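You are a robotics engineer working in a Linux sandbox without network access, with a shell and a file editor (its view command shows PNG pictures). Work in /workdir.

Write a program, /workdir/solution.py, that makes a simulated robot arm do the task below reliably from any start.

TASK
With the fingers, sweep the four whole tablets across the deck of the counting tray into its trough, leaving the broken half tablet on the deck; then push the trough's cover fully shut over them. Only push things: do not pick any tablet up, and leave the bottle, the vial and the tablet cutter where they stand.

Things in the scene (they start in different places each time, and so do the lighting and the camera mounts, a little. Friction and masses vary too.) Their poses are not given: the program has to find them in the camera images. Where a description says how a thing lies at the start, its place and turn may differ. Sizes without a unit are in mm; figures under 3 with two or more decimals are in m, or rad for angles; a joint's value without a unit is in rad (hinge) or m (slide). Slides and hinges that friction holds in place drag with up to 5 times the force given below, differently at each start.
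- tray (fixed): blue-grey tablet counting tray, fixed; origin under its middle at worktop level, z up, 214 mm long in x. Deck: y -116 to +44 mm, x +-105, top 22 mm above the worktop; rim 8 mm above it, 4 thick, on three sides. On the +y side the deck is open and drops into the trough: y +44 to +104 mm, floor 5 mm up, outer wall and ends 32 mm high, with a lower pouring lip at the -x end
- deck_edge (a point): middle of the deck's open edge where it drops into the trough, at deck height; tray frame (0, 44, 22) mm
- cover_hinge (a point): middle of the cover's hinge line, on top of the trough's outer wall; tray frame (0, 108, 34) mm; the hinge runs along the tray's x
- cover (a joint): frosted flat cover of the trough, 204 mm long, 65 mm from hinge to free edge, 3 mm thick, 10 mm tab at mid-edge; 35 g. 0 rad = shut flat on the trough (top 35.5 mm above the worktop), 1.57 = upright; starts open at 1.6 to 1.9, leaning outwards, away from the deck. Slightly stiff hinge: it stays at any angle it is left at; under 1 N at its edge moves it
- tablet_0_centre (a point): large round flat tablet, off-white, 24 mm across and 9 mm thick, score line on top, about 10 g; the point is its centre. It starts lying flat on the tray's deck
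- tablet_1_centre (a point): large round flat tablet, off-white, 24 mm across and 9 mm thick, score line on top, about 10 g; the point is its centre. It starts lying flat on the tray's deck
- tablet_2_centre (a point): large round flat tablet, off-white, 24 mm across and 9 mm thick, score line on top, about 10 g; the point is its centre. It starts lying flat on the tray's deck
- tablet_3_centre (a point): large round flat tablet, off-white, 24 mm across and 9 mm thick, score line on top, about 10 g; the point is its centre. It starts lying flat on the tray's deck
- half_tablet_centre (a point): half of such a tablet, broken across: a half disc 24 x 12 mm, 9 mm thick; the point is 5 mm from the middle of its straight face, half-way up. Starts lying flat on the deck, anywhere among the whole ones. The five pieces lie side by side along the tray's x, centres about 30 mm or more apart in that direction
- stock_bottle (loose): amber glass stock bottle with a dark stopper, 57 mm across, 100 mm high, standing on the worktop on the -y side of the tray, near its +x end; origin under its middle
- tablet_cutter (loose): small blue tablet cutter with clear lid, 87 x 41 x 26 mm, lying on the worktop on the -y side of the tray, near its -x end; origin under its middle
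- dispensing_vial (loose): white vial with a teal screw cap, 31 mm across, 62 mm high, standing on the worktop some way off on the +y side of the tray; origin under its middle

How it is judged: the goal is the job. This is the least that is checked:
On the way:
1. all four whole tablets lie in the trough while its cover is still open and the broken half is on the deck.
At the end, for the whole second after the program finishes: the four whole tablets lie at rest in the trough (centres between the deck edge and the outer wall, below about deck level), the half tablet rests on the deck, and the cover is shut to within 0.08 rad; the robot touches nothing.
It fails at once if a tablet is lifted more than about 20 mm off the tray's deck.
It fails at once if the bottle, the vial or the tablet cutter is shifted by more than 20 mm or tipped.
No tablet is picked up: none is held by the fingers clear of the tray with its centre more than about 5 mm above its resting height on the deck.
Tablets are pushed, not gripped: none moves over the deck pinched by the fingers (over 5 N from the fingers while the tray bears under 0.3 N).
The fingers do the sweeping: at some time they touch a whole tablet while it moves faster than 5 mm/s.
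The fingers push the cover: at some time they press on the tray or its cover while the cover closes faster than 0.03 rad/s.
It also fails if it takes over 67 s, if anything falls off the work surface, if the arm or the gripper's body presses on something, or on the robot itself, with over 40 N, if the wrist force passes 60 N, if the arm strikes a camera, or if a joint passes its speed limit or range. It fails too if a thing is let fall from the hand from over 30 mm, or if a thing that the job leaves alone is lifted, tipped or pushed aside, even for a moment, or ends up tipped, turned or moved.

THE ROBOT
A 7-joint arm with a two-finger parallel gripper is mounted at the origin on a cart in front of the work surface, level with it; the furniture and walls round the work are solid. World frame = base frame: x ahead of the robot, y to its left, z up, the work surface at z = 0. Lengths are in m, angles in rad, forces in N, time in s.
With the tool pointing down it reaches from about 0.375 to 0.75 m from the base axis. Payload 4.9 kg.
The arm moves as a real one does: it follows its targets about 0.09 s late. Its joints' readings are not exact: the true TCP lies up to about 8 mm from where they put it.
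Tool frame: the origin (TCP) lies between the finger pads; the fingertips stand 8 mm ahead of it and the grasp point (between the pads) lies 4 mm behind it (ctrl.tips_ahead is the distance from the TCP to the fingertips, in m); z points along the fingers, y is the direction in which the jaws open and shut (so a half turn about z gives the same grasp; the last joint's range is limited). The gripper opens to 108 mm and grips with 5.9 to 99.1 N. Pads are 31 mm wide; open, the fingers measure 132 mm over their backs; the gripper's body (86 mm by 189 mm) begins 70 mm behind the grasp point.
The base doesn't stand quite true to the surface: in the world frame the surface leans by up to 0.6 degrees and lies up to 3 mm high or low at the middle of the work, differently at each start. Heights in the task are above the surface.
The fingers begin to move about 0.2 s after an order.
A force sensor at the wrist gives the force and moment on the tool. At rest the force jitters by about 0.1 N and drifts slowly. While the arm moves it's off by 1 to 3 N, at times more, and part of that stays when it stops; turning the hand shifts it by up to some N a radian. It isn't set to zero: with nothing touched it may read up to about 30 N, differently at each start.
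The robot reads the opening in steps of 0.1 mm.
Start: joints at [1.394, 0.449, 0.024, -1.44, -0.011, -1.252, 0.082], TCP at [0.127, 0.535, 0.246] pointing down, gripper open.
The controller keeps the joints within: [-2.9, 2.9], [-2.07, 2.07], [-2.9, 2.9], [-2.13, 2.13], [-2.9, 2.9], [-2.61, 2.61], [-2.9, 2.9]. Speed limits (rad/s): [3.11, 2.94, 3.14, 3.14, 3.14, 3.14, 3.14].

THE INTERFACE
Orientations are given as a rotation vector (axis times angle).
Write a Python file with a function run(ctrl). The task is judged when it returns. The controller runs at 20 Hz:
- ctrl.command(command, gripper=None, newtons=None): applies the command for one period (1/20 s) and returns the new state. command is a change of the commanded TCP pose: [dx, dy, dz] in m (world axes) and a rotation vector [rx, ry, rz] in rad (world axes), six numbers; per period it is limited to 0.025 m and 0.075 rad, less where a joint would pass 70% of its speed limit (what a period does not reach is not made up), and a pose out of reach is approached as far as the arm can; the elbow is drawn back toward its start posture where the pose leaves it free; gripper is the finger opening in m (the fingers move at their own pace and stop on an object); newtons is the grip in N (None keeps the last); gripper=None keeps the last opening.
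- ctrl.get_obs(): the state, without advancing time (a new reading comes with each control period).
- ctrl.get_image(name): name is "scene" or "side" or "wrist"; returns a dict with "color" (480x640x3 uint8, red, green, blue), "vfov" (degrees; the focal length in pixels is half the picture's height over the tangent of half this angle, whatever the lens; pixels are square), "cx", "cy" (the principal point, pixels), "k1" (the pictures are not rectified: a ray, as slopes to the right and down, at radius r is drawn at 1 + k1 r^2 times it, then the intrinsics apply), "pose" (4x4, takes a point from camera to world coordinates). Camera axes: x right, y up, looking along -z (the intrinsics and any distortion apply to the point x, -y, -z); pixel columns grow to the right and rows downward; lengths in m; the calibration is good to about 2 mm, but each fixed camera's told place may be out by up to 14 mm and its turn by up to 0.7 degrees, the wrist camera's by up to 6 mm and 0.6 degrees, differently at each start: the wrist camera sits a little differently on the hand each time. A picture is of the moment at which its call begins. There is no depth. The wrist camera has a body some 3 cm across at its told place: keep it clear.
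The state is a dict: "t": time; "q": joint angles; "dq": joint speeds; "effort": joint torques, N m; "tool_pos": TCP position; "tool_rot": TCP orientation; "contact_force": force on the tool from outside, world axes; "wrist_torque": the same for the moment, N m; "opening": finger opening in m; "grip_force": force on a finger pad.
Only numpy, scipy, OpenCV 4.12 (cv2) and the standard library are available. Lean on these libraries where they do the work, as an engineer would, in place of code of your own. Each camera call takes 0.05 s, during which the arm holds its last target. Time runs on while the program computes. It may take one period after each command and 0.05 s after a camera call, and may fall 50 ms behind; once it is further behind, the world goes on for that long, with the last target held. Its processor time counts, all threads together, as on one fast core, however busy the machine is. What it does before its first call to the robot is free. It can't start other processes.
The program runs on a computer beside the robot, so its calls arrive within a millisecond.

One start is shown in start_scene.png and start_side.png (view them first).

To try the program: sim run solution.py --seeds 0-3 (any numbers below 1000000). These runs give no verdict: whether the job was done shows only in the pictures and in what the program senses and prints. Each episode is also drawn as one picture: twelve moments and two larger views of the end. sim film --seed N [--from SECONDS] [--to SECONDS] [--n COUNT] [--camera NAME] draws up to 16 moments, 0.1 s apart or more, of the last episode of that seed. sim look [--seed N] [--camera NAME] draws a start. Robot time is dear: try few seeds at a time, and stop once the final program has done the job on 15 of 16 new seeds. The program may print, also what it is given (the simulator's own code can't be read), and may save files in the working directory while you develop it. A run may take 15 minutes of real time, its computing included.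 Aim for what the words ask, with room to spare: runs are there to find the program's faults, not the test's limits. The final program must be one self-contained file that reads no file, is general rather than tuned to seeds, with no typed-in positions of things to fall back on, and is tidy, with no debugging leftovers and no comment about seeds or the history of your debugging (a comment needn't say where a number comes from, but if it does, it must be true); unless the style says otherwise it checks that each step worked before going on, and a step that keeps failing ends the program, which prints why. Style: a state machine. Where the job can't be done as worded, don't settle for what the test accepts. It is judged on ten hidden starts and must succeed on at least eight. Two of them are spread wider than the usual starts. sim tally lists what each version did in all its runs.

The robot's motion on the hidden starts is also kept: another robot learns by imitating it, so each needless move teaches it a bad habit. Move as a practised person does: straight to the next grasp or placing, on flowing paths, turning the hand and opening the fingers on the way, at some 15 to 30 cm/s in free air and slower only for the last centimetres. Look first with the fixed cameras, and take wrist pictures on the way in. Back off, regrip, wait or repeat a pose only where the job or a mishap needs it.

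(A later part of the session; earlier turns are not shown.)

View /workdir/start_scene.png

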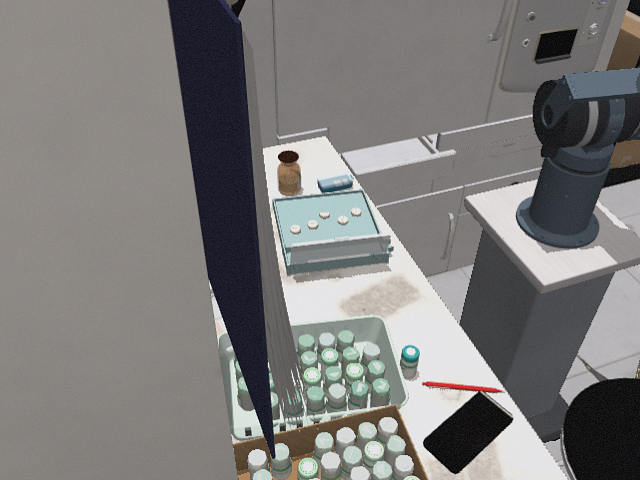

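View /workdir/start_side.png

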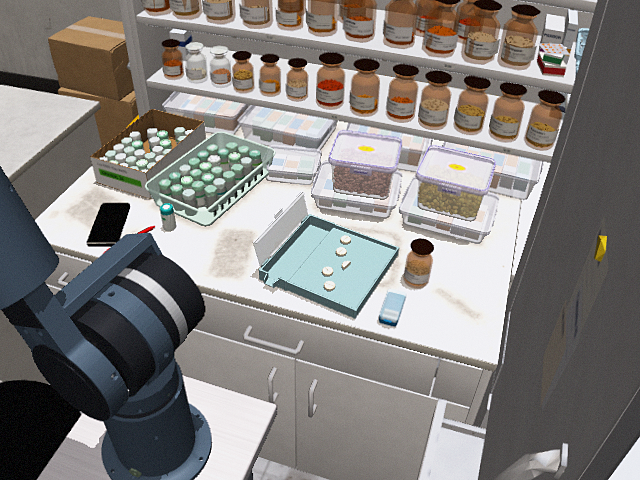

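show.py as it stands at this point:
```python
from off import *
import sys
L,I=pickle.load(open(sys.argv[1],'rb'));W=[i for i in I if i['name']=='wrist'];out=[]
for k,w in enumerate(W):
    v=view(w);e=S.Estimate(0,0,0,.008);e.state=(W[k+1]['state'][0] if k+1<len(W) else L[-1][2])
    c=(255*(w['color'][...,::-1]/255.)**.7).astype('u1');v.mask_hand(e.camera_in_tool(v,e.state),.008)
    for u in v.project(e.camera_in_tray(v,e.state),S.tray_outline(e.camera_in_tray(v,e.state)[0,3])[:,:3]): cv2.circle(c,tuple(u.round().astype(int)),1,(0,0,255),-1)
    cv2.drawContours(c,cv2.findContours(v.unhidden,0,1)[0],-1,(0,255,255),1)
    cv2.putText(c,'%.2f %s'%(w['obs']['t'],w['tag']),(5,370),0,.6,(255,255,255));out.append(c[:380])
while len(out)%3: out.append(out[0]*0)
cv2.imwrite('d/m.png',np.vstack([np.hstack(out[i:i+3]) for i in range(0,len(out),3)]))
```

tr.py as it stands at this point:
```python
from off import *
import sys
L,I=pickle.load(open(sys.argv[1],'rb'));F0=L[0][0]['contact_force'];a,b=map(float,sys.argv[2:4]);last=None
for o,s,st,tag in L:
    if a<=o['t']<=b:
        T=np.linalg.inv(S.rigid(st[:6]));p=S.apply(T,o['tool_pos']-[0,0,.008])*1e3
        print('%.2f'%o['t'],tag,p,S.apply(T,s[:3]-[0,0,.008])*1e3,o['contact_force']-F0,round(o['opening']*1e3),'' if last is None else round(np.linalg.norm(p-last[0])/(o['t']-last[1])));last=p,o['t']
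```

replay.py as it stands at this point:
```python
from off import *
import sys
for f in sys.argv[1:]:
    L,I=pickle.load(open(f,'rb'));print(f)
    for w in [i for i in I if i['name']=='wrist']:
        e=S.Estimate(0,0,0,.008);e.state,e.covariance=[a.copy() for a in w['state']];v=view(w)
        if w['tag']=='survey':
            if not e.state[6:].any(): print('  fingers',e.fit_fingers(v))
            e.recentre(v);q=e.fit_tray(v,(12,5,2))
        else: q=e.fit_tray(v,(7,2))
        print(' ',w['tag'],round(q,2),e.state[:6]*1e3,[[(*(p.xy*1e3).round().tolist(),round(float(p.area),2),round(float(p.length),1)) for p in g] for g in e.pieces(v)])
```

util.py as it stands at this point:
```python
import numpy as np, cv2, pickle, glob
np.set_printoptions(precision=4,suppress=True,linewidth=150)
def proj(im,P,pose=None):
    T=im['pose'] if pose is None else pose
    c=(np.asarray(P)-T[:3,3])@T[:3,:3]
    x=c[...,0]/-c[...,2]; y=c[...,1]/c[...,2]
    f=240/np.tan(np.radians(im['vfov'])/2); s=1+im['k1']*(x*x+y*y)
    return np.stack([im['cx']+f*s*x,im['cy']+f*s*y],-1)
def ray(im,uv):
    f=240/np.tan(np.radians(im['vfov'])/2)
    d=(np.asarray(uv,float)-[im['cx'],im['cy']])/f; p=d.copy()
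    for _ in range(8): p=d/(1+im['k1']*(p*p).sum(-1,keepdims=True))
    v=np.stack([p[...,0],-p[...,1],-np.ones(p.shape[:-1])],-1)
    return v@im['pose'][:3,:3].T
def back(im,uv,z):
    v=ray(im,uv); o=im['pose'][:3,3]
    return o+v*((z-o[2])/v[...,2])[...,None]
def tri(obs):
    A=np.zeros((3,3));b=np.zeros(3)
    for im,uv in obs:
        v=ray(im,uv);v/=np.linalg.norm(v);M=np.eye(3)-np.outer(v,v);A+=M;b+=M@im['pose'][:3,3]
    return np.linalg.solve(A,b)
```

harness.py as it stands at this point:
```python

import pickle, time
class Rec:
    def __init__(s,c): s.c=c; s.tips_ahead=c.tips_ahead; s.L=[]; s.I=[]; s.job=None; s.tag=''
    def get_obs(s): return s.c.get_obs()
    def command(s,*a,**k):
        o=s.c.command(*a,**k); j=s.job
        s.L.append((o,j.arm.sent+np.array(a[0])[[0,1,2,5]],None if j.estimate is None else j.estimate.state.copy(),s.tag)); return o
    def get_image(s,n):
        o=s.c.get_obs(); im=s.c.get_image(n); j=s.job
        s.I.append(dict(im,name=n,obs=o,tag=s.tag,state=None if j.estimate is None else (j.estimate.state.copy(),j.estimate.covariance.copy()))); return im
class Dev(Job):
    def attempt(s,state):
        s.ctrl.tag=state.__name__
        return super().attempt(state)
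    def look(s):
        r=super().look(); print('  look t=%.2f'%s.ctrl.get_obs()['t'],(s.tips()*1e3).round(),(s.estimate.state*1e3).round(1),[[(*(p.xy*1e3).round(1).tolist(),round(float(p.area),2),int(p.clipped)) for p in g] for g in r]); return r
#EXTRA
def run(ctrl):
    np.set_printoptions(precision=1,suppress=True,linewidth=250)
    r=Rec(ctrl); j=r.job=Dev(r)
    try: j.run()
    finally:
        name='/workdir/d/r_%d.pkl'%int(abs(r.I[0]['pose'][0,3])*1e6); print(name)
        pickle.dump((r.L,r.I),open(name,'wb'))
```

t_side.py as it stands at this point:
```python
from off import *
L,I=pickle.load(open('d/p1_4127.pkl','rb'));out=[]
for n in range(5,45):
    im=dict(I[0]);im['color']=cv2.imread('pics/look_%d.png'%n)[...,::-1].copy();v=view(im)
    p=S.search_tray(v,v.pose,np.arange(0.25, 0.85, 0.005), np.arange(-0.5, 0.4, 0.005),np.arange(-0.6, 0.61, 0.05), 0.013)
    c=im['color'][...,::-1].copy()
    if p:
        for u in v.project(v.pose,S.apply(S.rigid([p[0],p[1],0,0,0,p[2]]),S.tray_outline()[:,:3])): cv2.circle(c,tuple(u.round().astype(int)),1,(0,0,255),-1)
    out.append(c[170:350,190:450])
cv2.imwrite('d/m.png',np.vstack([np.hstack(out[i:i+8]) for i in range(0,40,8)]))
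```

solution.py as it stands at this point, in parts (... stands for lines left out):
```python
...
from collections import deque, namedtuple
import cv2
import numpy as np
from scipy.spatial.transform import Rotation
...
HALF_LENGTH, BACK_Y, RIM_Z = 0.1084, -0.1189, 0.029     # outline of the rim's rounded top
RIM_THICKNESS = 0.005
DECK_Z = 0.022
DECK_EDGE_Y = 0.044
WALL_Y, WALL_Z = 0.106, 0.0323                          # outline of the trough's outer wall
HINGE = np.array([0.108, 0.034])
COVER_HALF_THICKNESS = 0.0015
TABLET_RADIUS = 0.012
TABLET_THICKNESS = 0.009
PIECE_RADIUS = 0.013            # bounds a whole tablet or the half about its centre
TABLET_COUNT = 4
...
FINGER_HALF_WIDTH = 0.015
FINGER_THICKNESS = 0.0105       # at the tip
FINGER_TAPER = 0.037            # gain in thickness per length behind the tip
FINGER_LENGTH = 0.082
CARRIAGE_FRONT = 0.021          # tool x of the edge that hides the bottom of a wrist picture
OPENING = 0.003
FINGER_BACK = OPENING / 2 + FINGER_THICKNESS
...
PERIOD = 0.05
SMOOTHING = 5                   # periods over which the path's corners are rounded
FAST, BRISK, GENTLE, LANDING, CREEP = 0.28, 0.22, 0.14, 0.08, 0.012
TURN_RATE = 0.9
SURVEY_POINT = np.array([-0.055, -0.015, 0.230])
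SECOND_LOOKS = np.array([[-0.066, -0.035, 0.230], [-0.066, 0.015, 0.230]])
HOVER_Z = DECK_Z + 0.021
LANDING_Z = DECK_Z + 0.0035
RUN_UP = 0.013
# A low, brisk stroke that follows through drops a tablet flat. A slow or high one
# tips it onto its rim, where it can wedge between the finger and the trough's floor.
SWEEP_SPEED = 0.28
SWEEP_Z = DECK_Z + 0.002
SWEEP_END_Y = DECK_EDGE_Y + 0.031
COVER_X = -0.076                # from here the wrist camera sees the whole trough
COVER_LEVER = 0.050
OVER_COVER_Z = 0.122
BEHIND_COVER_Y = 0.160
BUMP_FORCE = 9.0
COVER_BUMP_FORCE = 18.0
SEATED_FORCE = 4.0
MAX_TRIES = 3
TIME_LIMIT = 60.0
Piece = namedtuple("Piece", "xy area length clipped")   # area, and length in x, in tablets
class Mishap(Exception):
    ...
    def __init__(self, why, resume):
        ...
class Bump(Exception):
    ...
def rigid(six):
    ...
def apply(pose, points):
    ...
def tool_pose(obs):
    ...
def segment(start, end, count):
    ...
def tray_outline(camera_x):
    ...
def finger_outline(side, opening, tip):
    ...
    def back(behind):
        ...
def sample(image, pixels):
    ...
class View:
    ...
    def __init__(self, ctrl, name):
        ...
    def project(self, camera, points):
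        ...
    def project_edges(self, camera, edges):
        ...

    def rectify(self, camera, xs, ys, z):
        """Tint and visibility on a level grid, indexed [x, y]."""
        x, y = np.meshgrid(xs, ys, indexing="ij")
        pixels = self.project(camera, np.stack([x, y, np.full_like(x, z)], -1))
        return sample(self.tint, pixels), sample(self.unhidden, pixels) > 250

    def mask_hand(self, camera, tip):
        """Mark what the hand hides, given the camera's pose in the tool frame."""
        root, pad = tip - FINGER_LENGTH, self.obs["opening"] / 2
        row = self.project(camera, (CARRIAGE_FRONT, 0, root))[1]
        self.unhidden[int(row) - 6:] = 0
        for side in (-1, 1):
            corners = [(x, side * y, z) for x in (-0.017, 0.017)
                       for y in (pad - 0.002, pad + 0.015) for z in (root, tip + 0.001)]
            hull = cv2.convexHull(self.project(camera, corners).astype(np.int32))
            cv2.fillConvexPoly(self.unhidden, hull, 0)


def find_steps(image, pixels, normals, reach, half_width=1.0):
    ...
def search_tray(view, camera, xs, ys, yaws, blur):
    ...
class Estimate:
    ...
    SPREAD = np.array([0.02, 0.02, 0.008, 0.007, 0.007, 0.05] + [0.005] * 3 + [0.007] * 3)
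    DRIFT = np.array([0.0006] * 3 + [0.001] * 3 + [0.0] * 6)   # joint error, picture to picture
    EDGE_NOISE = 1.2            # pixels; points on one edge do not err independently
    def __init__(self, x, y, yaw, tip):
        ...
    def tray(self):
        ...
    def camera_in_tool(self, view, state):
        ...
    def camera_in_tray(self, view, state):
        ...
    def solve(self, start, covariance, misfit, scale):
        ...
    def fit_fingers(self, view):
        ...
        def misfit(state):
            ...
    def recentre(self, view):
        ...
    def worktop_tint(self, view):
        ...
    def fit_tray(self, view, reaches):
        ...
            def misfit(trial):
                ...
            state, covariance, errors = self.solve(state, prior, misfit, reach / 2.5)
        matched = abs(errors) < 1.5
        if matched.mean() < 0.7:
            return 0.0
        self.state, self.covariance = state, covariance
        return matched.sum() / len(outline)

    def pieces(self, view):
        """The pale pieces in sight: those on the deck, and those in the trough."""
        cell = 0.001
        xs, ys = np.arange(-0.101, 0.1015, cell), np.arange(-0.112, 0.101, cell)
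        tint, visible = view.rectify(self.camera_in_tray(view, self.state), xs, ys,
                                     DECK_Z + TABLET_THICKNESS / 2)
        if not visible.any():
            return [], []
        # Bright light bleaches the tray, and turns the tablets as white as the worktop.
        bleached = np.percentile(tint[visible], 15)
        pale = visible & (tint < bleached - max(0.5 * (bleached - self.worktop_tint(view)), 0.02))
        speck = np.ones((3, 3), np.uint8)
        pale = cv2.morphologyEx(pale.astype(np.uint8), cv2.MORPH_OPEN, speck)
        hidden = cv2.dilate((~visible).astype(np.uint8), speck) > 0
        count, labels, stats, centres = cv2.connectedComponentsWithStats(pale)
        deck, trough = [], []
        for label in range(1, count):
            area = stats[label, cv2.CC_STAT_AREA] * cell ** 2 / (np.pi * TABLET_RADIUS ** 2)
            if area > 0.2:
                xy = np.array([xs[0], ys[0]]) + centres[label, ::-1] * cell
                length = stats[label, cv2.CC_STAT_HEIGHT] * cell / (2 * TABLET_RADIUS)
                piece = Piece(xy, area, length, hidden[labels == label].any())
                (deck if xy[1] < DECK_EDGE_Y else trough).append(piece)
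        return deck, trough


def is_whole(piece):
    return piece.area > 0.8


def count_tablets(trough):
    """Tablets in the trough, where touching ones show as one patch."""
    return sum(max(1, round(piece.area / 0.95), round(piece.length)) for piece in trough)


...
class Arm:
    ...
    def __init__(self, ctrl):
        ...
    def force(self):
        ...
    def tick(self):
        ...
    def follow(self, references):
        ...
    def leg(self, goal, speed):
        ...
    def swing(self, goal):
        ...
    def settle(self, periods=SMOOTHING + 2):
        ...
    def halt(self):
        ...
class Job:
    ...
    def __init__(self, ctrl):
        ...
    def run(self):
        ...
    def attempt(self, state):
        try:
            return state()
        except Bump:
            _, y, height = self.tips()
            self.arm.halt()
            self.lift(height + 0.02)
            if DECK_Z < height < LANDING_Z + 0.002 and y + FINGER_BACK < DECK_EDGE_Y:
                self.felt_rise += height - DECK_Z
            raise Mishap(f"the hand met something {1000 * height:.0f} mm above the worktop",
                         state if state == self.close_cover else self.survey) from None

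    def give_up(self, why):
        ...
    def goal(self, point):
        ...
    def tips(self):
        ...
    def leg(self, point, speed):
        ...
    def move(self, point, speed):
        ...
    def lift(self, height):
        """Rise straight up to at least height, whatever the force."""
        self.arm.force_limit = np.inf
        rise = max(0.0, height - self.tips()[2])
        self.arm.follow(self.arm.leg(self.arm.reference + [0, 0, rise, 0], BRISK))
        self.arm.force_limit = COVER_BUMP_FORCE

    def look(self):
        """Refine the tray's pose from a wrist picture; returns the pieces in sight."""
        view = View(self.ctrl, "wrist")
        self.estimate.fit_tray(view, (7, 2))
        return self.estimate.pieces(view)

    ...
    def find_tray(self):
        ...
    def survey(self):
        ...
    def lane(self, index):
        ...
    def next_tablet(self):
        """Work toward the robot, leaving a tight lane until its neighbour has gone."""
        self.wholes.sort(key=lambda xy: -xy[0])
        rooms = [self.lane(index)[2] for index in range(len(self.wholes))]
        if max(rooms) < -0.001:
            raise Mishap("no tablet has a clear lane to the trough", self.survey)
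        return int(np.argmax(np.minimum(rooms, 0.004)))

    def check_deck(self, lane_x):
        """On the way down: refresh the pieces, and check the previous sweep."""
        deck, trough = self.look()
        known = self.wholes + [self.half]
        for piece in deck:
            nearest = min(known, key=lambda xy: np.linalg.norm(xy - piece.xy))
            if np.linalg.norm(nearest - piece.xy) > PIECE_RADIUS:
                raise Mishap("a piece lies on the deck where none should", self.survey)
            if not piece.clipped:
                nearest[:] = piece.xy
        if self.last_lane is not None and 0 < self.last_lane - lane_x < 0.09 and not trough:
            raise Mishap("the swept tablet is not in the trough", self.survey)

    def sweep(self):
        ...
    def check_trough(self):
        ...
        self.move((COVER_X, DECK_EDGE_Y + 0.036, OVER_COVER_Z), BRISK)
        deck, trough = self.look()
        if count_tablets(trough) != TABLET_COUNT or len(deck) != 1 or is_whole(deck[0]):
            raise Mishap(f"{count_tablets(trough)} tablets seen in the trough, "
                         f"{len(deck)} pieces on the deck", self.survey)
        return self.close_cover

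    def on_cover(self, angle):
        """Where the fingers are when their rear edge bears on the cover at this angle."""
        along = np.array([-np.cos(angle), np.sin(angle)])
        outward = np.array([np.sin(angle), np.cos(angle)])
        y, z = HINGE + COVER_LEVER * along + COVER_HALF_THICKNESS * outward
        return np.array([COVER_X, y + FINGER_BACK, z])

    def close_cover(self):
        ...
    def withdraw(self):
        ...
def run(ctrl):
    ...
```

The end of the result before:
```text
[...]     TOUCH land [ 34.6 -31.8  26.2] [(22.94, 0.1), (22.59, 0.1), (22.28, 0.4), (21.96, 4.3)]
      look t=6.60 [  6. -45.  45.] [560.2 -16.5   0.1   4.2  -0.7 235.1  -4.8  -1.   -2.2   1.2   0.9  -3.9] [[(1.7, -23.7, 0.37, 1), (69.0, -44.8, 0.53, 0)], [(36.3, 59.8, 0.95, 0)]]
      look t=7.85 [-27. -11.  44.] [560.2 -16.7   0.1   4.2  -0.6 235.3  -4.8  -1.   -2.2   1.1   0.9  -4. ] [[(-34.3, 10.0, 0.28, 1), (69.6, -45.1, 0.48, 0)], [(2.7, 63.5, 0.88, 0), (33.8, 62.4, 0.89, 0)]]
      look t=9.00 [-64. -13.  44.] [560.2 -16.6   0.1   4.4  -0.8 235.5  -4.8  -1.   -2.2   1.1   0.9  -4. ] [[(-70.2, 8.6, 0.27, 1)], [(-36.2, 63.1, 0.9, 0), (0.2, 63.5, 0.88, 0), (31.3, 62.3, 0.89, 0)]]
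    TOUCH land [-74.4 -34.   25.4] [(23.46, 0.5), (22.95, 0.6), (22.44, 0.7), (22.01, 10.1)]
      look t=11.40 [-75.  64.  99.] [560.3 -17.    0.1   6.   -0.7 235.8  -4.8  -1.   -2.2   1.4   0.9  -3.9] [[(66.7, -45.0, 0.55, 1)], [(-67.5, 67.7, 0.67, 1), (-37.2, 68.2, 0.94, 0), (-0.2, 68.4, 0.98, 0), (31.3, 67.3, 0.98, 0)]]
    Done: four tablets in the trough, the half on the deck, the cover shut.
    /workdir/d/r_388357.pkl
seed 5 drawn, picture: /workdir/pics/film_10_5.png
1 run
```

```bash
cd /workdir; python3 show.py d/r_388357.pkl; python3 tr.py d/r_388357.pkl 2.6 4.3;python3 tr.py d/r_388357.pkl 6.1 8.6; python3 tr.py d/r_388357.pkl 10.6 15
```

View /workdir/d/m.png

```text
2.60 survey [-33.5  62.  231.1] [-38.   42.2 230.7] [ 1.6 -0.5  0.6] 108 
2.65 survey [-36.2  49.6 230.8] [-40.8  31.  230.5] [ 1.  -0.5  0.8] 108 254
2.70 survey [-39.   37.8 230.7] [-43.7  20.5 230.4] [ 1.5 -0.5  0.4] 108 244
2.75 survey [-42.   26.7 230.6] [-46.5  10.7 230.3] [ 1.  -0.7 -0.2] 108 229
2.80 survey [-44.8  16.3 230.6] [-49.4   1.7 230.2] [ 1.4 -0.5  0.1] 108 215
2.90 sweep [-41.3  17.  230.2] [-42.2  10.7 227.9] [ 1.  -1.7  0.3] 108 37
2.95 sweep [-41.9  12.7 229.6] [-42.    4.9 224. ] [ 0.9 -0.3  0.9] 108 87
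3.00 sweep [-41.7   8.3 227.8] [-40.4   0.6 218.3] [ 0.6 -1.1  1.5] 108 95
3.05 sweep [-40.5   3.8 224. ] [-37.3  -2.5 210.6] [ 0.4 -1.   0.9] 108 120
3.10 sweep [-38.4  -0.2 217.9] [-32.8  -4.3 201.1] [-0.  -1.   1.7] 105 152
3.15 sweep [-35.   -3.1 209.6] [-28.3  -6.2 191.6] [ 0.3 -1.8  1. ] 99 189
3.20 sweep [-31.   -5.2 199.8] [-23.8  -8.  182. ] [ 1.5 -1.1  1.4] 93 215
3.25 sweep [-26.6  -6.9 189.7] [-19.2  -9.9 172.5] [ 0.7 -0.2  1.3] 87 223
3.30 sweep [-22.4  -8.5 179.5] [-14.7 -11.7 162.9] [ 0.8 -0.2  1.6] 80 223
3.35 sweep [-18.3 -10.1 169.4] [-10.2 -13.6 153.4] [ 1.2 -0.   0.4] 74 220
3.40 sweep [-14.1 -11.8 159.6] [ -5.7 -15.5 143.9] [ 0.4 -0.5 -0.2] 67 216
3.45 sweep [ -9.5 -13.5 150. ] [ -1.2 -17.3 134.3] [-0.2 -0.8  0.3] 60 215
3.50 sweep [ -5.  -15.2 140.5] [  3.3 -19.2 124.8] [ 0.3 -0.7 -0.3] 54 214
3.55 sweep [ -0.4 -16.9 130.9] [  7.9 -21.  115.2] [ 1.2 -1.   0.2] 47 214
3.60 sweep [  4.1 -18.8 121.4] [ 12.4 -22.9 105.7] [ 0.3  0.3 -0.1] 41 214
3.65 sweep [  8.6 -20.6 111.9] [ 16.9 -24.7  96.2] [ 0.7  0.6 -0.8] 34 214
3.70 sweep [ 13.1 -22.5 102.3] [ 21.4 -26.6  86.6] [ 1.3  0.3 -0.1] 27 214
3.75 sweep [ 17.6 -24.3  92.8] [ 25.9 -28.5  77.1] [ 1.2 -0.9 -0.2] 21 214
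3.85 sweep [ 23.6 -28.2  76.2] [ 29.2 -31.   67.9] [ 0.9 -0.8 -1.7] 8 180
3.90 sweep [ 26.  -29.4  71. ] [ 31.9 -31.9  59.2] [ 0.4  0.1 -0.3] 5 118
3.95 sweep [ 29.5 -30.9  65.1] [ 33.7 -32.4  51.5] [ 0.9 -0.4  1.1] 4 140
4.00 sweep [ 32.5 -31.8  58. ] [ 34.6 -32.6  44.8] [ 2.3 -0.2  0.3] 3 155
4.10 sweep [ 34.2 -31.9  45.3] [ 34.4 -32.4  39.2] [ 0.6 -0.1 -0.7] 3 128
4.15 sweep [ 34.5 -32.1  41.8] [ 34.5 -32.3  34.2] [ 0.6 -0.4  0. ] 3 71
4.20 sweep [ 34.9 -32.3  38.2] [ 34.5 -32.3  30.7] [ 0.9 -0.5  0.4] 3 71
4.25 sweep [ 35.  -32.2  34.6] [ 34.5 -32.3  28.1] [ 1.3 -0.   0.2] 3 74
4.30 sweep [ 34.8 -32.   31.2] [ 34.6 -32.2  26.4] [ 0.4 -0.3  0. ] 3 67
6.10 sweep [34.1 60.6 32.6] [32.3 48.5 39.2] [ 0.3  2.4 -0.3] 3 
6.15 sweep [33.1 55.5 36.5] [29.9 39.3 41.7] [0.6 2.  0.1] 3 130
6.20 sweep [31.8 47.  40.2] [26.9 27.9 43. ] [0.2 0.8 0.4] 3 186
6.25 sweep [30.  36.1 43.1] [23.  14.4 43. ] [0.9 1.  0.7] 3 228
6.30 sweep [27.2 23.4 44.6] [19.2  0.9 43. ] [0.3 0.7 0.2] 3 262
6.35 sweep [23.   9.7 44.9] [ 15.3 -12.6  43. ] [ 1.3 -0.6 -0.4] 3 287
6.40 sweep [18.5 -4.4 44.8] [ 11.5 -26.2  43. ] [ 0.7 -0.4 -0.4] 3 295
6.45 sweep [ 14.2 -18.3  44.6] [  7.6 -39.7  43. ] [ 0.9 -0.7 -0.9] 3 292
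6.50 sweep [ 10.1 -32.   44.5] [  4.5 -50.5  42.1] [ 2.  -1.5 -0.6] 3 286
6.55 sweep [  6.1 -44.7  44.4] [  2.2 -58.6  40.4] [ 0.7 -1.8 -0.3] 3 266
6.65 sweep [  1.1 -61.9  42.9] [  0.9 -64.2  37.9] [ 1.3 -1.9  0.7] 3 180
6.70 sweep [  0.5 -65.   41.3] [  0.1 -66.9  34.4] [ 0.5 -0.6  1.2] 3 70
6.75 sweep [  0.7 -66.8  38.7] [  0.  -64.   30.7] [ 1.3 -2.2  0.8] 3 63
6.80 sweep [  0.9 -66.7  35.2] [ -0.  -58.2  27.9] [ 1.5 -2.   0.2] 3 72
6.85 sweep [  0.3 -63.4  31.1] [ -0.1 -49.5  25.8] [ 1.9 -2.1 -0.9] 3 105
6.90 sweep [ -0.4 -56.4  27.5] [ -0.1 -37.9  24.6] [ 1.4 -2.2 -1.5] 3 157
6.95 sweep [ -0.7 -46.1  24.9] [ -0.1 -23.5  24.3] [ 1.5 -1.5 -1.7] 3 212
7.00 sweep [ -0.9 -33.3  23.3] [-0.1 -9.1 24.1] [ 1.8 -1.3 -0.6] 3 259
7.05 sweep [ -0.8 -18.9  22.8] [-0.1  5.3 24. ] [ 1.2 -0.6 -0. ] 3 289
7.10 sweep [-0.5 -3.9 22.9] [-0.1 19.7 24. ] [ 0.2 -0.6 -0.2] 3 300
7.15 sweep [-0.1 11.1 23.2] [-0.1 34.2 24. ] [-0.2 -0.1  0.4] 3 300
7.20 sweep [ 0.  25.7 23.5] [-0.1 45.7 24. ] [-0.1  0.9  0.4] 3 294
7.25 sweep [ 0.1 39.4 23.6] [-0.1 53.8 25.3] [0.9 0.3 0.7] 3 273
7.30 sweep [ 0.  50.7 24.2] [-0.1 58.5 27.8] [ 0.3  1.3 -0.1] 3 226
7.35 sweep [ 0.1 58.6 25.6] [-0.1 59.8 31.6] [ 0.5  1.9 -0.5] 3 160
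7.40 sweep [ 0.2 62.5 28.3] [-1.1 55.7 35.4] [ 1.3  1.5 -0.1] 3 95
7.45 sweep [-0.6 62.  31.8] [-3.2 49.1 39.2] [ 0.6  1.7 -0.2] 3 73
7.50 sweep [-1.8 57.3 35.8] [-6.4 40.5 41.7] [1.5 1.6 0.1] 3 127
7.55 sweep [-3.3 48.9 39.8] [-10.6  30.   43. ] [0.5 0.9 1.1] 3 188
7.60 sweep [-6.2 38.3 42.7] [-15.8  17.5  43. ] [1.5 0.5 0.6] 3 228
7.65 sweep [-11.   26.3  44.1] [-21.   5.  43.] [1.3 0.1 0.6] 3 259
7.70 sweep [-16.5  13.6  44.4] [-26.3  -7.5  43. ] [ 1.1 -0.7  0.1] 3 278
7.75 sweep [-22.2   0.6  44.3] [-30.4 -17.4  42.1] [ 0.8 -0.4 -0.3] 3 283
7.80 sweep [-27.3 -11.6  43.9] [-33.6 -24.9  40.4] [ 1.  -1.4  0.9] 3 265
7.90 sweep [-34.1 -27.5  42.4] [-35.7 -29.8  37.8] [ 1.1 -1.5  0.4] 3 174
7.95 sweep [-35.  -30.6  41.2] [-36.7 -32.3  34.3] [ 1.  -0.8  0.7] 3 69
8.00 sweep [-35.5 -32.4  38.6] [-36.7 -29.6  30.7] [ 1.5 -1.3  0.3] 3 63
8.05 sweep [-36.1 -32.2  35. ] [-36.7 -24.2  27.8] [ 2.1 -1.3  0.1] 3 74
8.10 sweep [-36.8 -29.2  31. ] [-36.7 -16.1  25.8] [ 1.2 -2.4 -0.3] 3 100
8.15 sweep [-37.3 -22.7  27.5] [-36.7  -5.2  24.6] [ 1.4 -2.9 -0.7] 3 148
8.20 sweep [-37.4 -13.   25.1] [-36.7   8.5  24.3] [ 1.2 -1.7 -0.5] 3 200
8.25 sweep [-37.5  -0.9  23.5] [-36.7  22.1  24.1] [ 1.7 -0.3 -0.4] 3 243
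8.30 sweep [-37.5  12.7  22.9] [-36.7  35.7  24. ] [ 1.2 -0.2  0.2] 3 272
8.35 sweep [-37.3  26.7  22.9] [-36.7  46.6  24. ] [ 1.2  0.3 -0.1] 3 281
8.40 sweep [-37.1  39.9  23.1] [-36.7  54.3  25.3] [ 0.6  1.1 -1.1] 3 264
8.45 sweep [-37.   50.9  23.8] [-36.7  58.7  27.8] [ 1.   1.8 -0.8] 3 219
8.50 sweep [-36.7  58.4  25.3] [-36.7  59.8  31.6] [ 0.4  2.  -0.6] 3 154
8.55 sweep [-36.7  62.1  28.1] [-37.8  55.6  35.4] [ 1.3  2.9 -0.4] 3 92
8.60 sweep [-37.5  61.5  31.7] [-39.9  48.9  39.2] [0.7 2.9 0.1] 3 74
10.60 sweep [-74.2 -15.2  25. ] [-74.    7.3  24.3] [ 1.  -1.8  0.1] 3 
10.65 sweep [-74.3  -3.4  24.7] [-74.   21.2  24.1] [ 1.  -0.9 -0.5] 3 237
10.70 sweep [-74.2  10.3  24.5] [-74.   35.1  24. ] [ 0.2 -1.  -0. ] 3 274
10.75 sweep [-74.   24.7  24.4] [-74.   46.3  24. ] [ 1.4  0.8 -0.3] 3 287
10.80 check_trough [-73.9  38.2  24.5] [-74.   54.6  25.3] [ 1.5  1.1 -0.5] 3 270
10.85 check_trough [-73.9  49.5  25. ] [-74.   60.2  27.8] [ 0.6  1.2 -0.6] 3 226
10.90 check_trough [-73.7  57.8  26.5] [-74.   63.   31.6] [-0.   1.4 -0.6] 3 168
10.95 check_trough [-73.7  62.9  29.2] [-74.1  63.   37.5] [ 1.4  1.8 -0.6] 3 116
11.00 check_trough [-74.6  65.   33.4] [-74.2  63.   45.6] [ 0.7  1.  -1. ] 3 96
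11.05 check_trough [-75.2  65.   39.7] [-74.4  63.   54.6] [ 0.9  0.4 -0.6] 3 127
11.10 check_trough [-75.4  64.1  47.9] [-74.6  63.   64.4] [ 1.1  0.1 -0.9] 3 164
11.15 check_trough [-75.3  63.3  57.3] [-74.9  63.   75.1] [ 1.6 -0.2 -0.7] 3 189
11.20 check_trough [-75.4  62.9  67.5] [-75.2  63.   85.9] [ 1.2 -0.4 -0.3] 3 206
11.25 check_trough [-75.5  62.7  78.3] [-75.4  63.   96.6] [ 0.8  0.3 -0.2] 3 216
11.30 check_trough [-75.5  62.7  89.2] [-75.7  64.7 105.5] [ 0.6  0.2 -0.1] 3 218
11.35 check_trough [-75.4  63.2  99.5] [-75.8  68.1 112.8] [ 1.4 -1.   0.8] 3 206
11.45 close_cover [-74.7  67.5 113.5] [-75.9  74.4 117.7] [ 1.1 -0.6  1.5] 3 146
11.50 close_cover [-75.2  70.5 116.6] [-76.   82.3 120.7] [ 1.1 -1.3  0.1] 3 87
11.55 close_cover [-76.1  75.9 119. ] [-76.   92.5 121.5] [ 0.4 -2.2  0.3] 3 120
11.60 close_cover [-75.8  83.9 120.9] [-76.  103.3 121.9] [ 1.2 -0.8  0.7] 3 164
11.65 close_cover [-75.5  93.9 122. ] [-76.  114.6 121.9] [ 1.9 -0.9  1. ] 3 202
11.70 close_cover [-75.5 105.2 122.4] [-76.  126.  121.9] [ 1.1 -0.6  0.9] 3 226
11.75 close_cover [-75.7 116.9 122.4] [-76.  137.3 122. ] [ 0.5 -0.7 -0.8] 3 235
11.80 close_cover [-75.9 128.6 122.3] [-76.  146.4 120.6] [ 0.1 -0.5  0.3] 3 233
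11.85 close_cover [-75.9 139.3 121.8] [-76.  153.2 118. ] [0.8 0.  1. ] 3 216
11.90 close_cover [-75.6 148.3 120.5] [-76.  157.7 114. ] [0.6 0.1 0.7] 3 182
11.95 close_cover [-75.3 155.  118.1] [-76.  160.  108.7] [0.5 0.9 1. ] 3 143
12.00 close_cover [-75.1 159.  113.9] [-76. 160. 102.] [0.8 0.9 1. ] 3 116
12.05 close_cover [-75.1 160.5 108.1] [-76.  160.   95.3] [1.  1.  0.8] 3 120
12.10 close_cover [-75.4 160.2 101.3] [-76.  158.7  90.1] [1.3 0.6 0.3] 3 136
12.15 close_cover [-76.1 159.4  94.7] [-76.  156.1  86.2] [0.8 0.2 0.3] 3 134
12.20 close_cover [-76.6 157.7  89.2] [-76.  152.3  83.7] [ 1.   0.1 -0.3] 3 116
12.25 close_cover [-76.8 154.7  85.3] [-76.  147.2  82.7] [ 1.1  0.5 -0.7] 3 97
12.30 close_cover [-76.8 150.5  83.2] [-76.  140.8  83. ] [ 0.3  0.9 -0.8] 3 95
12.35 close_cover [-76.6 145.2  82.6] [-76.  134.3  83.3] [ 1.1  0.6 -0.2] 3 107
12.40 close_cover [-76.6 139.   82.7] [-76.  128.1  83.6] [ 1.1 -0.3  0.6] 3 123
12.45 close_cover [-76.5 132.5  83. ] [-76.  121.9  83.6] [-0.4  1.2  1.5] 3 130
12.50 close_cover [-76.3 126.1  83.5] [-76.  116.   83.2] [-0.5  1.   1.4] 3 128
12.55 close_cover [-76.2 119.9  83.8] [-76.  110.3  82.4] [-0.1  1.2 -1.8] 3 125
12.60 close_cover [-76.1 114.1  83.7] [-76.  104.8  81. ] [-0.1  1.9 -0.8] 3 116
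12.65 close_cover [-75.9 108.5  83. ] [-76.   99.6  78.9] [-0.3  1.3 -0.6] 3 112
12.70 close_cover [-75.8 103.2  81.5] [-76.   94.6  76.3] [-0.7  1.7 -0.4] 3 111
12.75 close_cover [-75.7  98.   79.3] [-76.   89.9  73.1] [-0.8  1.4  0.3] 3 113
12.80 close_cover [-75.3  92.9  76.5] [-76.   85.6  69.5] [-0.7  1.   1.2] 3 116
12.85 close_cover [-75.3  88.2  73.1] [-76.   81.8  65.3] [-0.5  1.2  0.9] 3 118
12.90 close_cover [-75.3  83.9  69.1] [-76.   78.5  60.8] [-0.5  1.1  0.4] 3 117
12.95 close_cover [-75.4  80.2  64.6] [-76.   75.7  55.9] [0.1 0.1 1.3] 3 115
13.00 close_cover [-75.4  77.1  59.9] [-76.   73.7  51.4] [-0.  -0.4  1.7] 3 114
13.05 close_cover [-75.5  74.6  55.1] [-76.   72.2  47.5] [ 1.1 -0.2  1.5] 3 108
13.10 close_cover [-75.5  72.8  50.7] [-76.   71.3  44.3] [1.6 0.3 1.1] 3 96
13.15 close_cover [-75.5  71.6  46.8] [-76.   70.7  41.7] [2.  0.1 1. ] 3 80
13.20 close_cover [-75.6  70.9  43.7] [-76.   70.5  40.1] [ 2.5 -0.1  0.6] 3 64
13.25 close_cover [-75.7  70.6  41.4] [-76.   70.3  38.7] [ 2.3 -0.3  1.4] 3 46
13.30 close_cover [-75.8  70.5  39.9] [-76.   70.2  37.6] [ 2.1 -0.9  1.4] 3 31
13.35 close_cover [-75.8  70.4  38.8] [-76.   70.1  36.8] [ 2.1 -1.2  1.6] 3 22
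13.40 close_cover [-75.8  70.3  38. ] [-76.   70.1  36.2] [ 1.8 -1.4  1.7] 3 17
13.45 close_cover [-75.8  70.3  37.3] [-76.   70.1  35.5] [ 1.9 -1.6  1.8] 3 14
13.50 close_cover [-75.8  70.3  36.7] [-76.   70.1  34.9] [ 1.6 -1.7  1.8] 3 12
13.55 close_cover [-75.8  70.4  36.1] [-76.   70.1  34.3] [ 1.3 -1.7  1.9] 3 12
13.60 close_cover [-75.8  70.4  35.6] [-76.   70.1  33.7] [ 0.8 -1.6  6.7] 3 12
13.65 withdraw [-75.8  70.3  35.3] [-75.8  70.4  38. ] [ 0.7 -1.2 15.1] 3 6
13.70 withdraw [-76.   70.5  36. ] [-75.8  70.4  42.8] [ 1.5 -0.2 -1.4] 3 15
13.75 withdraw [-77.3  71.   38.5] [-75.8  70.4  50.1] [ 1.  -0.7 -1.4] 3 57
13.80 withdraw [-78.   71.5  43.5] [-75.7  70.5  59.8] [ 0.4 -0.3 -1.8] 3 103
13.85 withdraw [-77.8  71.7  51.4] [-75.7  70.6  69.5] [ 0.5 -0.3 -0.6] 3 157
13.90 withdraw [-77.2  71.6  60.9] [-75.7  70.6  76.7] [ 1.1  0.1 -0. ] 3 190
13.95 withdraw [-76.3  71.5  70.2] [-75.7  70.6  81.6] [ 1.3 -0.3  1. ] 3 188
14.00 withdraw [-75.4  71.5  77.8] [-75.7  70.6  84. ] [ 1.2 -0.1  1.8] 3 152
14.05 withdraw [-74.9  71.4  82.7] [-75.7  70.6  84. ] [ 1.  -0.5  1.1] 3 99
14.10 withdraw [-74.8  71.3  84.8] [-75.7  70.6  84. ] [ 0.8 -0.   1.1] 3 42
14.15 withdraw [-75.2  71.3  84.9] [-75.7  70.6  84. ] [ 0.5 -0.4  0.2] 3 8
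```

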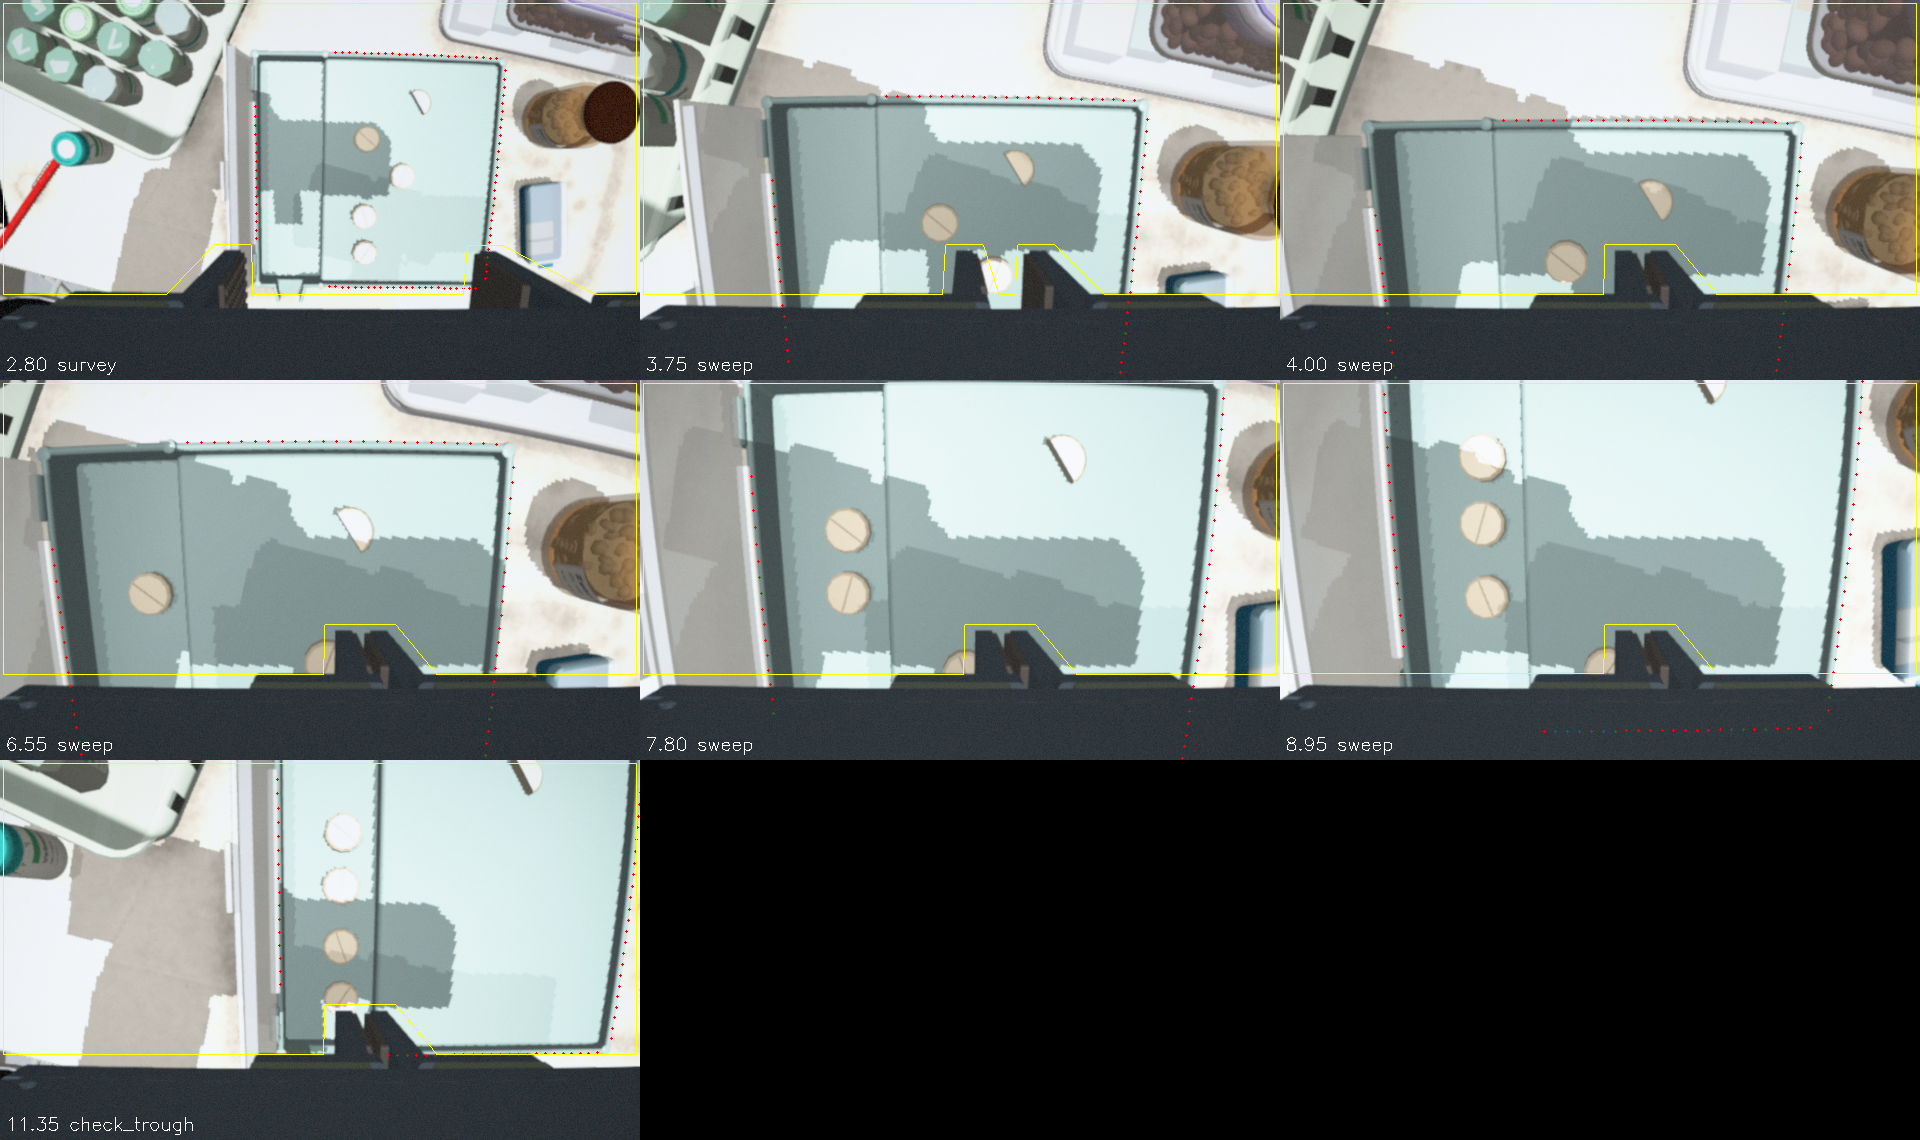

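```bash
cd /workdir; python3 - <<'E'
s=open('solution.py').read()
def rep(a,b):
    global s
    assert s.count(a)==1,a
    s=s.replace(a,b)
rep("LANDING_Z = DECK_Z + 0.0035\n","")
rep("SWEEP_Z = DECK_Z + 0.002\n","SWEEP_Z = DECK_Z + 0.003\n")
rep("DECK_Z < height < LANDING_Z + 0.002","DECK_Z < height < SWEEP_Z + 0.003")
a=s.index("    def pieces(self, view):");b=s.index("def is_whole")
s=s[:a]+'''    def pieces(self, view):
        """The pale pieces in sight: those on the deck, and those in the trough."""
        cell, level = 0.001, DECK_Z + TABLET_THICKNESS / 2
        xs, ys = np.arange(-0.101, 0.1015, cell), np.arange(-0.112, 0.101, cell)
        camera = self.camera_in_tray(view, self.state)
        tint, visible = view.rectify(camera, xs, ys, level)
        if not visible.any():
            return [], []
        # A tablet is never more tinted than white; bright light bleaches the tray toward it.
        white = max(self.worktop_tint(view), view.brightest_tint())
        margin = np.clip((np.percentile(tint[visible], 15) - white) / 2, 0.008, 0.025)
        speck = np.ones((3, 3), np.uint8)
        pale = (visible & (tint < white + margin)).astype(np.uint8)
        pale = cv2.morphologyEx(pale, cv2.MORPH_OPEN, speck)
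        hidden = cv2.dilate((~visible).astype(np.uint8), speck) > 0
        count, labels, stats, centres = cv2.connectedComponentsWithStats(pale)
        deck, trough = [], []
        for label in range(1, count):
            xy = np.array([xs[0], ys[0]]) + centres[label, ::-1] * cell
            slant = np.linalg.norm(xy - camera[:2, 3]) / (camera[2, 3] - level)
            whole_area = TABLET_RADIUS * (np.pi * TABLET_RADIUS + 2 * TABLET_THICKNESS * slant)
            area = stats[label, cv2.CC_STAT_AREA] * cell ** 2 / whole_area
            length = stats[label, cv2.CC_STAT_HEIGHT] * cell / (2 * TABLET_RADIUS)
            if area > 0.15:
                piece = Piece(xy, area, length, hidden[labels == label].any())
                (deck if xy[1] < DECK_EDGE_Y else trough).append(piece)
        return deck, trough


'''+s[b:]
rep("piece.area > 0.8","piece.area > 0.73")
rep("round(piece.area / 0.95)","round(piece.area / 0.85)")
rep('''    def mask_hand(self''','''    def brightest_tint(self):
        brightness, tint = self.brightness[::4, ::4], self.tint[::4, ::4]
        return np.median(tint[brightness >= np.percentile(brightness, 99)])

    def mask_hand(self''')
a=s.index("    def check_deck(self, lane_x):");b=s.index("    def on_cover")
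s=s[:a]+'''    def check_deck(self):
        """Check that only the expected pieces are on the deck; returns those in the trough."""
        view = View(self.ctrl, "wrist")
        self.estimate.fit_tray(view, (7, 2))
        deck, trough = self.estimate.pieces(view)
        for piece in deck:
            known = min(self.wholes + [self.half], key=lambda xy: np.linalg.norm(xy - piece.xy))
            if np.linalg.norm(known - piece.xy) > PIECE_RADIUS + 0.002:
                raise Mishap("a piece lies on the deck where none should", self.survey)
            if not piece.clipped:
                known[:] = piece.xy
        return trough

    def await_fingers(self):
        for _ in range(30):
            if self.arm.obs["opening"] < OPENING + 0.01:
                return
            self.arm.settle(1)
        raise Mishap("the fingers do not close", self.survey)

    def sweep(self):
        """Land behind one whole tablet and push it over the deck's edge."""
        index = self.next_tablet()
        x, y, _ = self.lane(index)
        if self.last_lane is None:
            self.move((x, y, HOVER_Z + 0.014), BRISK)
            self.move((x, y, HOVER_Z), GENTLE)
        else:
            self.move((self.last_lane, SWEEP_END_Y - FINGER_BACK - 0.008, HOVER_Z), GENTLE)
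            self.move((x, y, HOVER_Z), FAST)
        self.arm.force_limit = BUMP_FORCE
        self.move((x, y, HOVER_Z - 0.008), LANDING)
        trough = self.check_deck()
        last_lane_in_sight = self.last_lane is not None and 0 < self.last_lane - x < 0.09
        if last_lane_in_sight and not trough:
            raise Mishap("the swept tablet is not in the trough", self.survey)
        self.await_fingers()
        x, y, _ = self.lane(index)
        self.move((x, y, SWEEP_Z), LANDING)
        self.move((x, SWEEP_END_Y - FINGER_BACK, SWEEP_Z), SWEEP_SPEED)
        self.arm.settle(1)
        del self.wholes[index]
        self.last_lane = x
        return self.sweep if self.wholes else self.check_trough

    def check_trough(self):
        """While rising toward the cover, count the tablets in the trough."""
        self.arm.force_limit = COVER_BUMP_FORCE
        y = SWEEP_END_Y - FINGER_BACK
        self.move((self.last_lane, y, HOVER_Z), GENTLE)
        self.move((COVER_X, y, OVER_COVER_Z - 0.004), BRISK)
        self.move((COVER_X, y + 0.018, OVER_COVER_Z), BRISK)
        count = count_tablets(self.check_deck())
        if count != TABLET_COUNT:
            raise Mishap(f"{count} tablets seen in the trough", self.survey)
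        return self.close_cover

'''+s[b:]
a=s.index("    def look(self):");b=s.index("    # States")
s=s[:a]+s[b:]
open('solution.py','w').write(s)
h=open('harness.py').read()
a=h.index("    def look(s):");b=h.index("#EXTRA")
open('harness.py','w').write(h[:a]+h[b:])
E
python3 replay.py d/r_388357.pkl d/r_406738.pkl d/r_387238.pkl
python3 -c "
from util import *
L,I=pickle.load(open('d/p1_4127.pkl','rb'));W=[i for i in I if i['name']=='wrist']
print(tri([(W[1],(379,186)),(W[2],(351,52))]), tri([(W[1],(465,166)),(W[2],(448,27))]), tri([(W[1],(400,209)),(W[2],(373,73))]))
for z in (0.07,0.085): print(back(W[1],np.array([[374,180],[382,200],[400,209],[402,0],[560,238]]),z))
"
```

```text
d/r_388357.pkl
  fingers True
  survey 0.92 [560.1 -18.1   0.2   2.4   2.5 233.9] [[(-74.0, 2.0, 0.97, 1.0), (-39.0, 4.0, 0.99, 1.0), (-0.0, -30.0, 0.99, 1.0), (33.0, 5.0, 1.01, 1.0), (69.0, -44.0, 0.5, 0.9)], []]
  sweep 0.54 [560.3 -16.8   0.3   4.1   1.2 234.6] [[(1.0, -35.0, 0.49, 1.0), (33.0, 5.0, 0.99, 1.0), (69.0, -44.0, 0.54, 0.9)], []]
  sweep 0.46 [560.4 -16.7   0.3   4.2   0.2 235.6] [[(33.0, 5.0, 0.94, 1.0), (69.0, -44.0, 0.52, 0.9)], []]
  sweep 0.52 [560.2 -16.5   0.1   4.2  -0.7 235.1] [[(2.0, -24.0, 0.32, 0.8), (69.0, -45.0, 0.51, 0.9)], [(36.0, 60.0, 0.79, 1.0)]]
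  sweep 0.36 [560.2 -16.7   0.1   4.2  -0.6 235.3] [[(-34.0, 10.0, 0.24, 0.6), (69.0, -44.0, 0.53, 0.9)], [(3.0, 64.0, 0.8, 1.0), (34.0, 62.0, 0.8, 0.9)]]
  sweep 0.39 [560.2 -16.6   0.1   4.4  -0.8 235.5] [[(-70.0, 9.0, 0.23, 0.6)], [(-36.0, 63.0, 0.81, 1.0), (0.0, 63.0, 0.8, 1.0), (31.0, 62.0, 0.81, 1.0)]]
  check_trough 0.35 [560.3 -17.    0.1   6.   -0.7 235.8] [[(67.0, -45.0, 0.43, 0.8)], [(-68.0, 68.0, 0.6, 0.7), (-37.0, 68.0, 0.88, 1.0), (-0.0, 68.0, 0.94, 1.0), (31.0, 67.0, 0.9, 1.0)]]
d/r_406738.pkl
  fingers True
  survey 0.91 [ 513.8 -202.     1.9   -1.1    1.5  -44.7] [[(-75.0, -33.0, 0.9, 1.0), (-39.0, -32.0, 0.9, 1.0), (-1.0, 0.0, 0.92, 1.0), (37.0, 0.0, 0.95, 1.0), (71.0, -37.0, 0.46, 0.6)], []]
  sweep 0.57 [ 513.6 -202.1    1.5   -2.3    2.9  -44.6] [[(36.0, 1.0, 0.93, 1.0), (71.0, -37.0, 0.5, 0.7)], []]
  sweep 0.47 [ 513.7 -202.1    1.5   -2.4    2.7  -44.2] [[(36.0, 1.0, 0.89, 1.0), (71.0, -37.0, 0.51, 0.7)], []]
  survey 0.83 [ 513.6 -201.9    1.5   -2.8    3.4  -44.7] [[(-39.0, -32.0, 0.92, 1.0), (-1.0, 0.0, 0.92, 1.0), (71.0, -37.0, 0.48, 0.6)], [(37.0, 65.0, 0.46, 0.9)]]
  survey 0.85 [ 513.7 -201.9    1.5   -2.5    2.9  -44.6] [[(-73.0, -33.0, 0.69, 0.8), (-39.0, -32.0, 0.93, 1.0), (-1.0, 0.0, 0.92, 1.0), (71.0, -37.0, 0.48, 0.6)], [(37.0, 65.0, 0.48, 1.0)]]
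  sweep 0.66 [ 513.4 -202.1    1.4   -2.8    4.4  -44.2] [[(-1.0, 0.0, 0.92, 1.0), (71.0, -37.0, 0.48, 0.6)], [(38.0, 64.0, 0.55, 1.0)]]
  sweep 0.57 [ 513.4 -202.1    1.4   -3.     4.8  -44.1] [[(-1.0, 0.0, 0.9, 1.0), (71.0, -37.0, 0.49, 0.7)], [(39.0, 63.0, 0.56, 0.9)]]
  survey 0.84 [ 513.6 -201.9    1.5   -3.4    5.1  -44.9] [[(-39.0, -32.0, 0.91, 1.0), (71.0, -37.0, 0.47, 0.6)], [(1.0, 61.0, 0.53, 1.0), (37.0, 65.0, 0.46, 0.9)]]
  survey 0.85 [ 513.6 -201.9    1.5   -3.5    4.5  -45. ] [[(-73.0, -33.0, 0.73, 0.8), (-38.0, -32.0, 0.92, 1.0), (71.0, -37.0, 0.48, 0.6)], [(1.0, 61.0, 0.49, 1.0), (37.0, 65.0, 0.48, 1.0)]]
  sweep 0.71 [ 513.2 -202.     1.5   -3.7    5.5  -45. ] [[(-74.0, -31.0, 0.62, 0.9), (-38.0, -31.0, 0.88, 1.0), (71.0, -37.0, 0.49, 0.7)], [(1.0, 59.0, 0.4, 1.0), (37.0, 63.0, 0.59, 1.0)]]
  sweep 0.41 [ 513.3 -202.     1.5   -3.8    6.1  -44.9] [[(-39.0, -32.0, 0.9, 1.0), (71.0, -37.0, 0.5, 0.7)], [(1.0, 59.0, 0.45, 1.0), (37.0, 62.0, 0.62, 0.9)]]
d/r_387238.pkl
  fingers True
  survey 0.92 [ 517.5 -141.8    1.9   -1.2    1.1 -206.3] [[(-73.0, -21.0, 0.47, 1.0), (-37.0, -3.0, 0.87, 1.0), (2.0, -8.0, 0.88, 1.0), (36.0, -33.0, 0.86, 1.0), (71.0, -40.0, 0.85, 1.0)], []]
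  sweep 0.35 [ 518.4 -140.4    4.8   -2.4    7.5 -207.1] [[(11.0, -9.0, 0.26, 0.4), (70.0, -41.0, 0.88, 1.0)], []]
  sweep 0.33 [ 518.6 -140.9    4.7   -5.    12.4 -206.7] [[(70.0, -41.0, 0.86, 1.0)], []]
  sweep 0.38 [ 518.9 -141.3    2.4   -1.6   13.5 -206.9] [[(38.0, -30.0, 0.46, 0.7)], [(72.0, 57.0, 0.71, 0.9)]]
  sweep 0.52 [ 518.1 -141.6    1.7   -2.3    9.8 -205.2] [[(3.0, -6.0, 0.61, 0.9)], [(37.0, 56.0, 0.52, 0.9), (71.0, 58.0, 0.69, 0.9)]]
  sweep 0.41 [ 518.4 -141.4    1.9   -3.1    6.7 -206.5] [[(-36.0, -1.0, 0.64, 0.9)], [(3.0, 56.0, 0.51, 1.0), (36.0, 56.0, 0.52, 0.9), (69.0, 58.0, 0.7, 1.0)]]
  check_trough 0.63 [ 518.4 -141.7    2.5   -2.8    5.8 -204.8] [[(-73.0, -21.0, 0.51, 1.0)], [(-35.0, 59.0, 0.42, 1.0), (3.0, 59.0, 0.42, 0.9), (36.0, 59.0, 0.44, 0.9), (69.0, 62.0, 0.56, 1.0)]]
  survey 0.74 [ 517.6 -137.4   10.5   -5.8    4.9 -206.7] [[], [(-0.0, 71.0, 25.05, 8.4)]]
  survey 0.74 [ 517.6 -137.8   11.1   -6.9    5.  -207. ] [[], [(1.0, 71.0, 24.65, 8.4)]]
  survey 0.74 [ 517.5 -137.9   11.6   -6.     3.4 -206.7] [[], [(1.0, 71.0, 24.34, 8.4)]]
[0.5357 0.1658 0.0513] [0.6079 0.1806 0.0648] [0.5512 0.147  0.0645]
[[0.5306 0.1732 0.07  ]
 [0.5368 0.1564 0.07  ]
 [0.5516 0.1481 0.07  ]
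 [0.5565 0.3104 0.07  ]
 [0.692  0.1158 0.07  ]]
[[0.5284 0.1744 0.085 ]
 [0.5343 0.1584 0.085 ]
 [0.5485 0.1505 0.085 ]
 [0.5532 0.3057 0.085 ]
 [0.6828 0.1196 0.085 ]]
```

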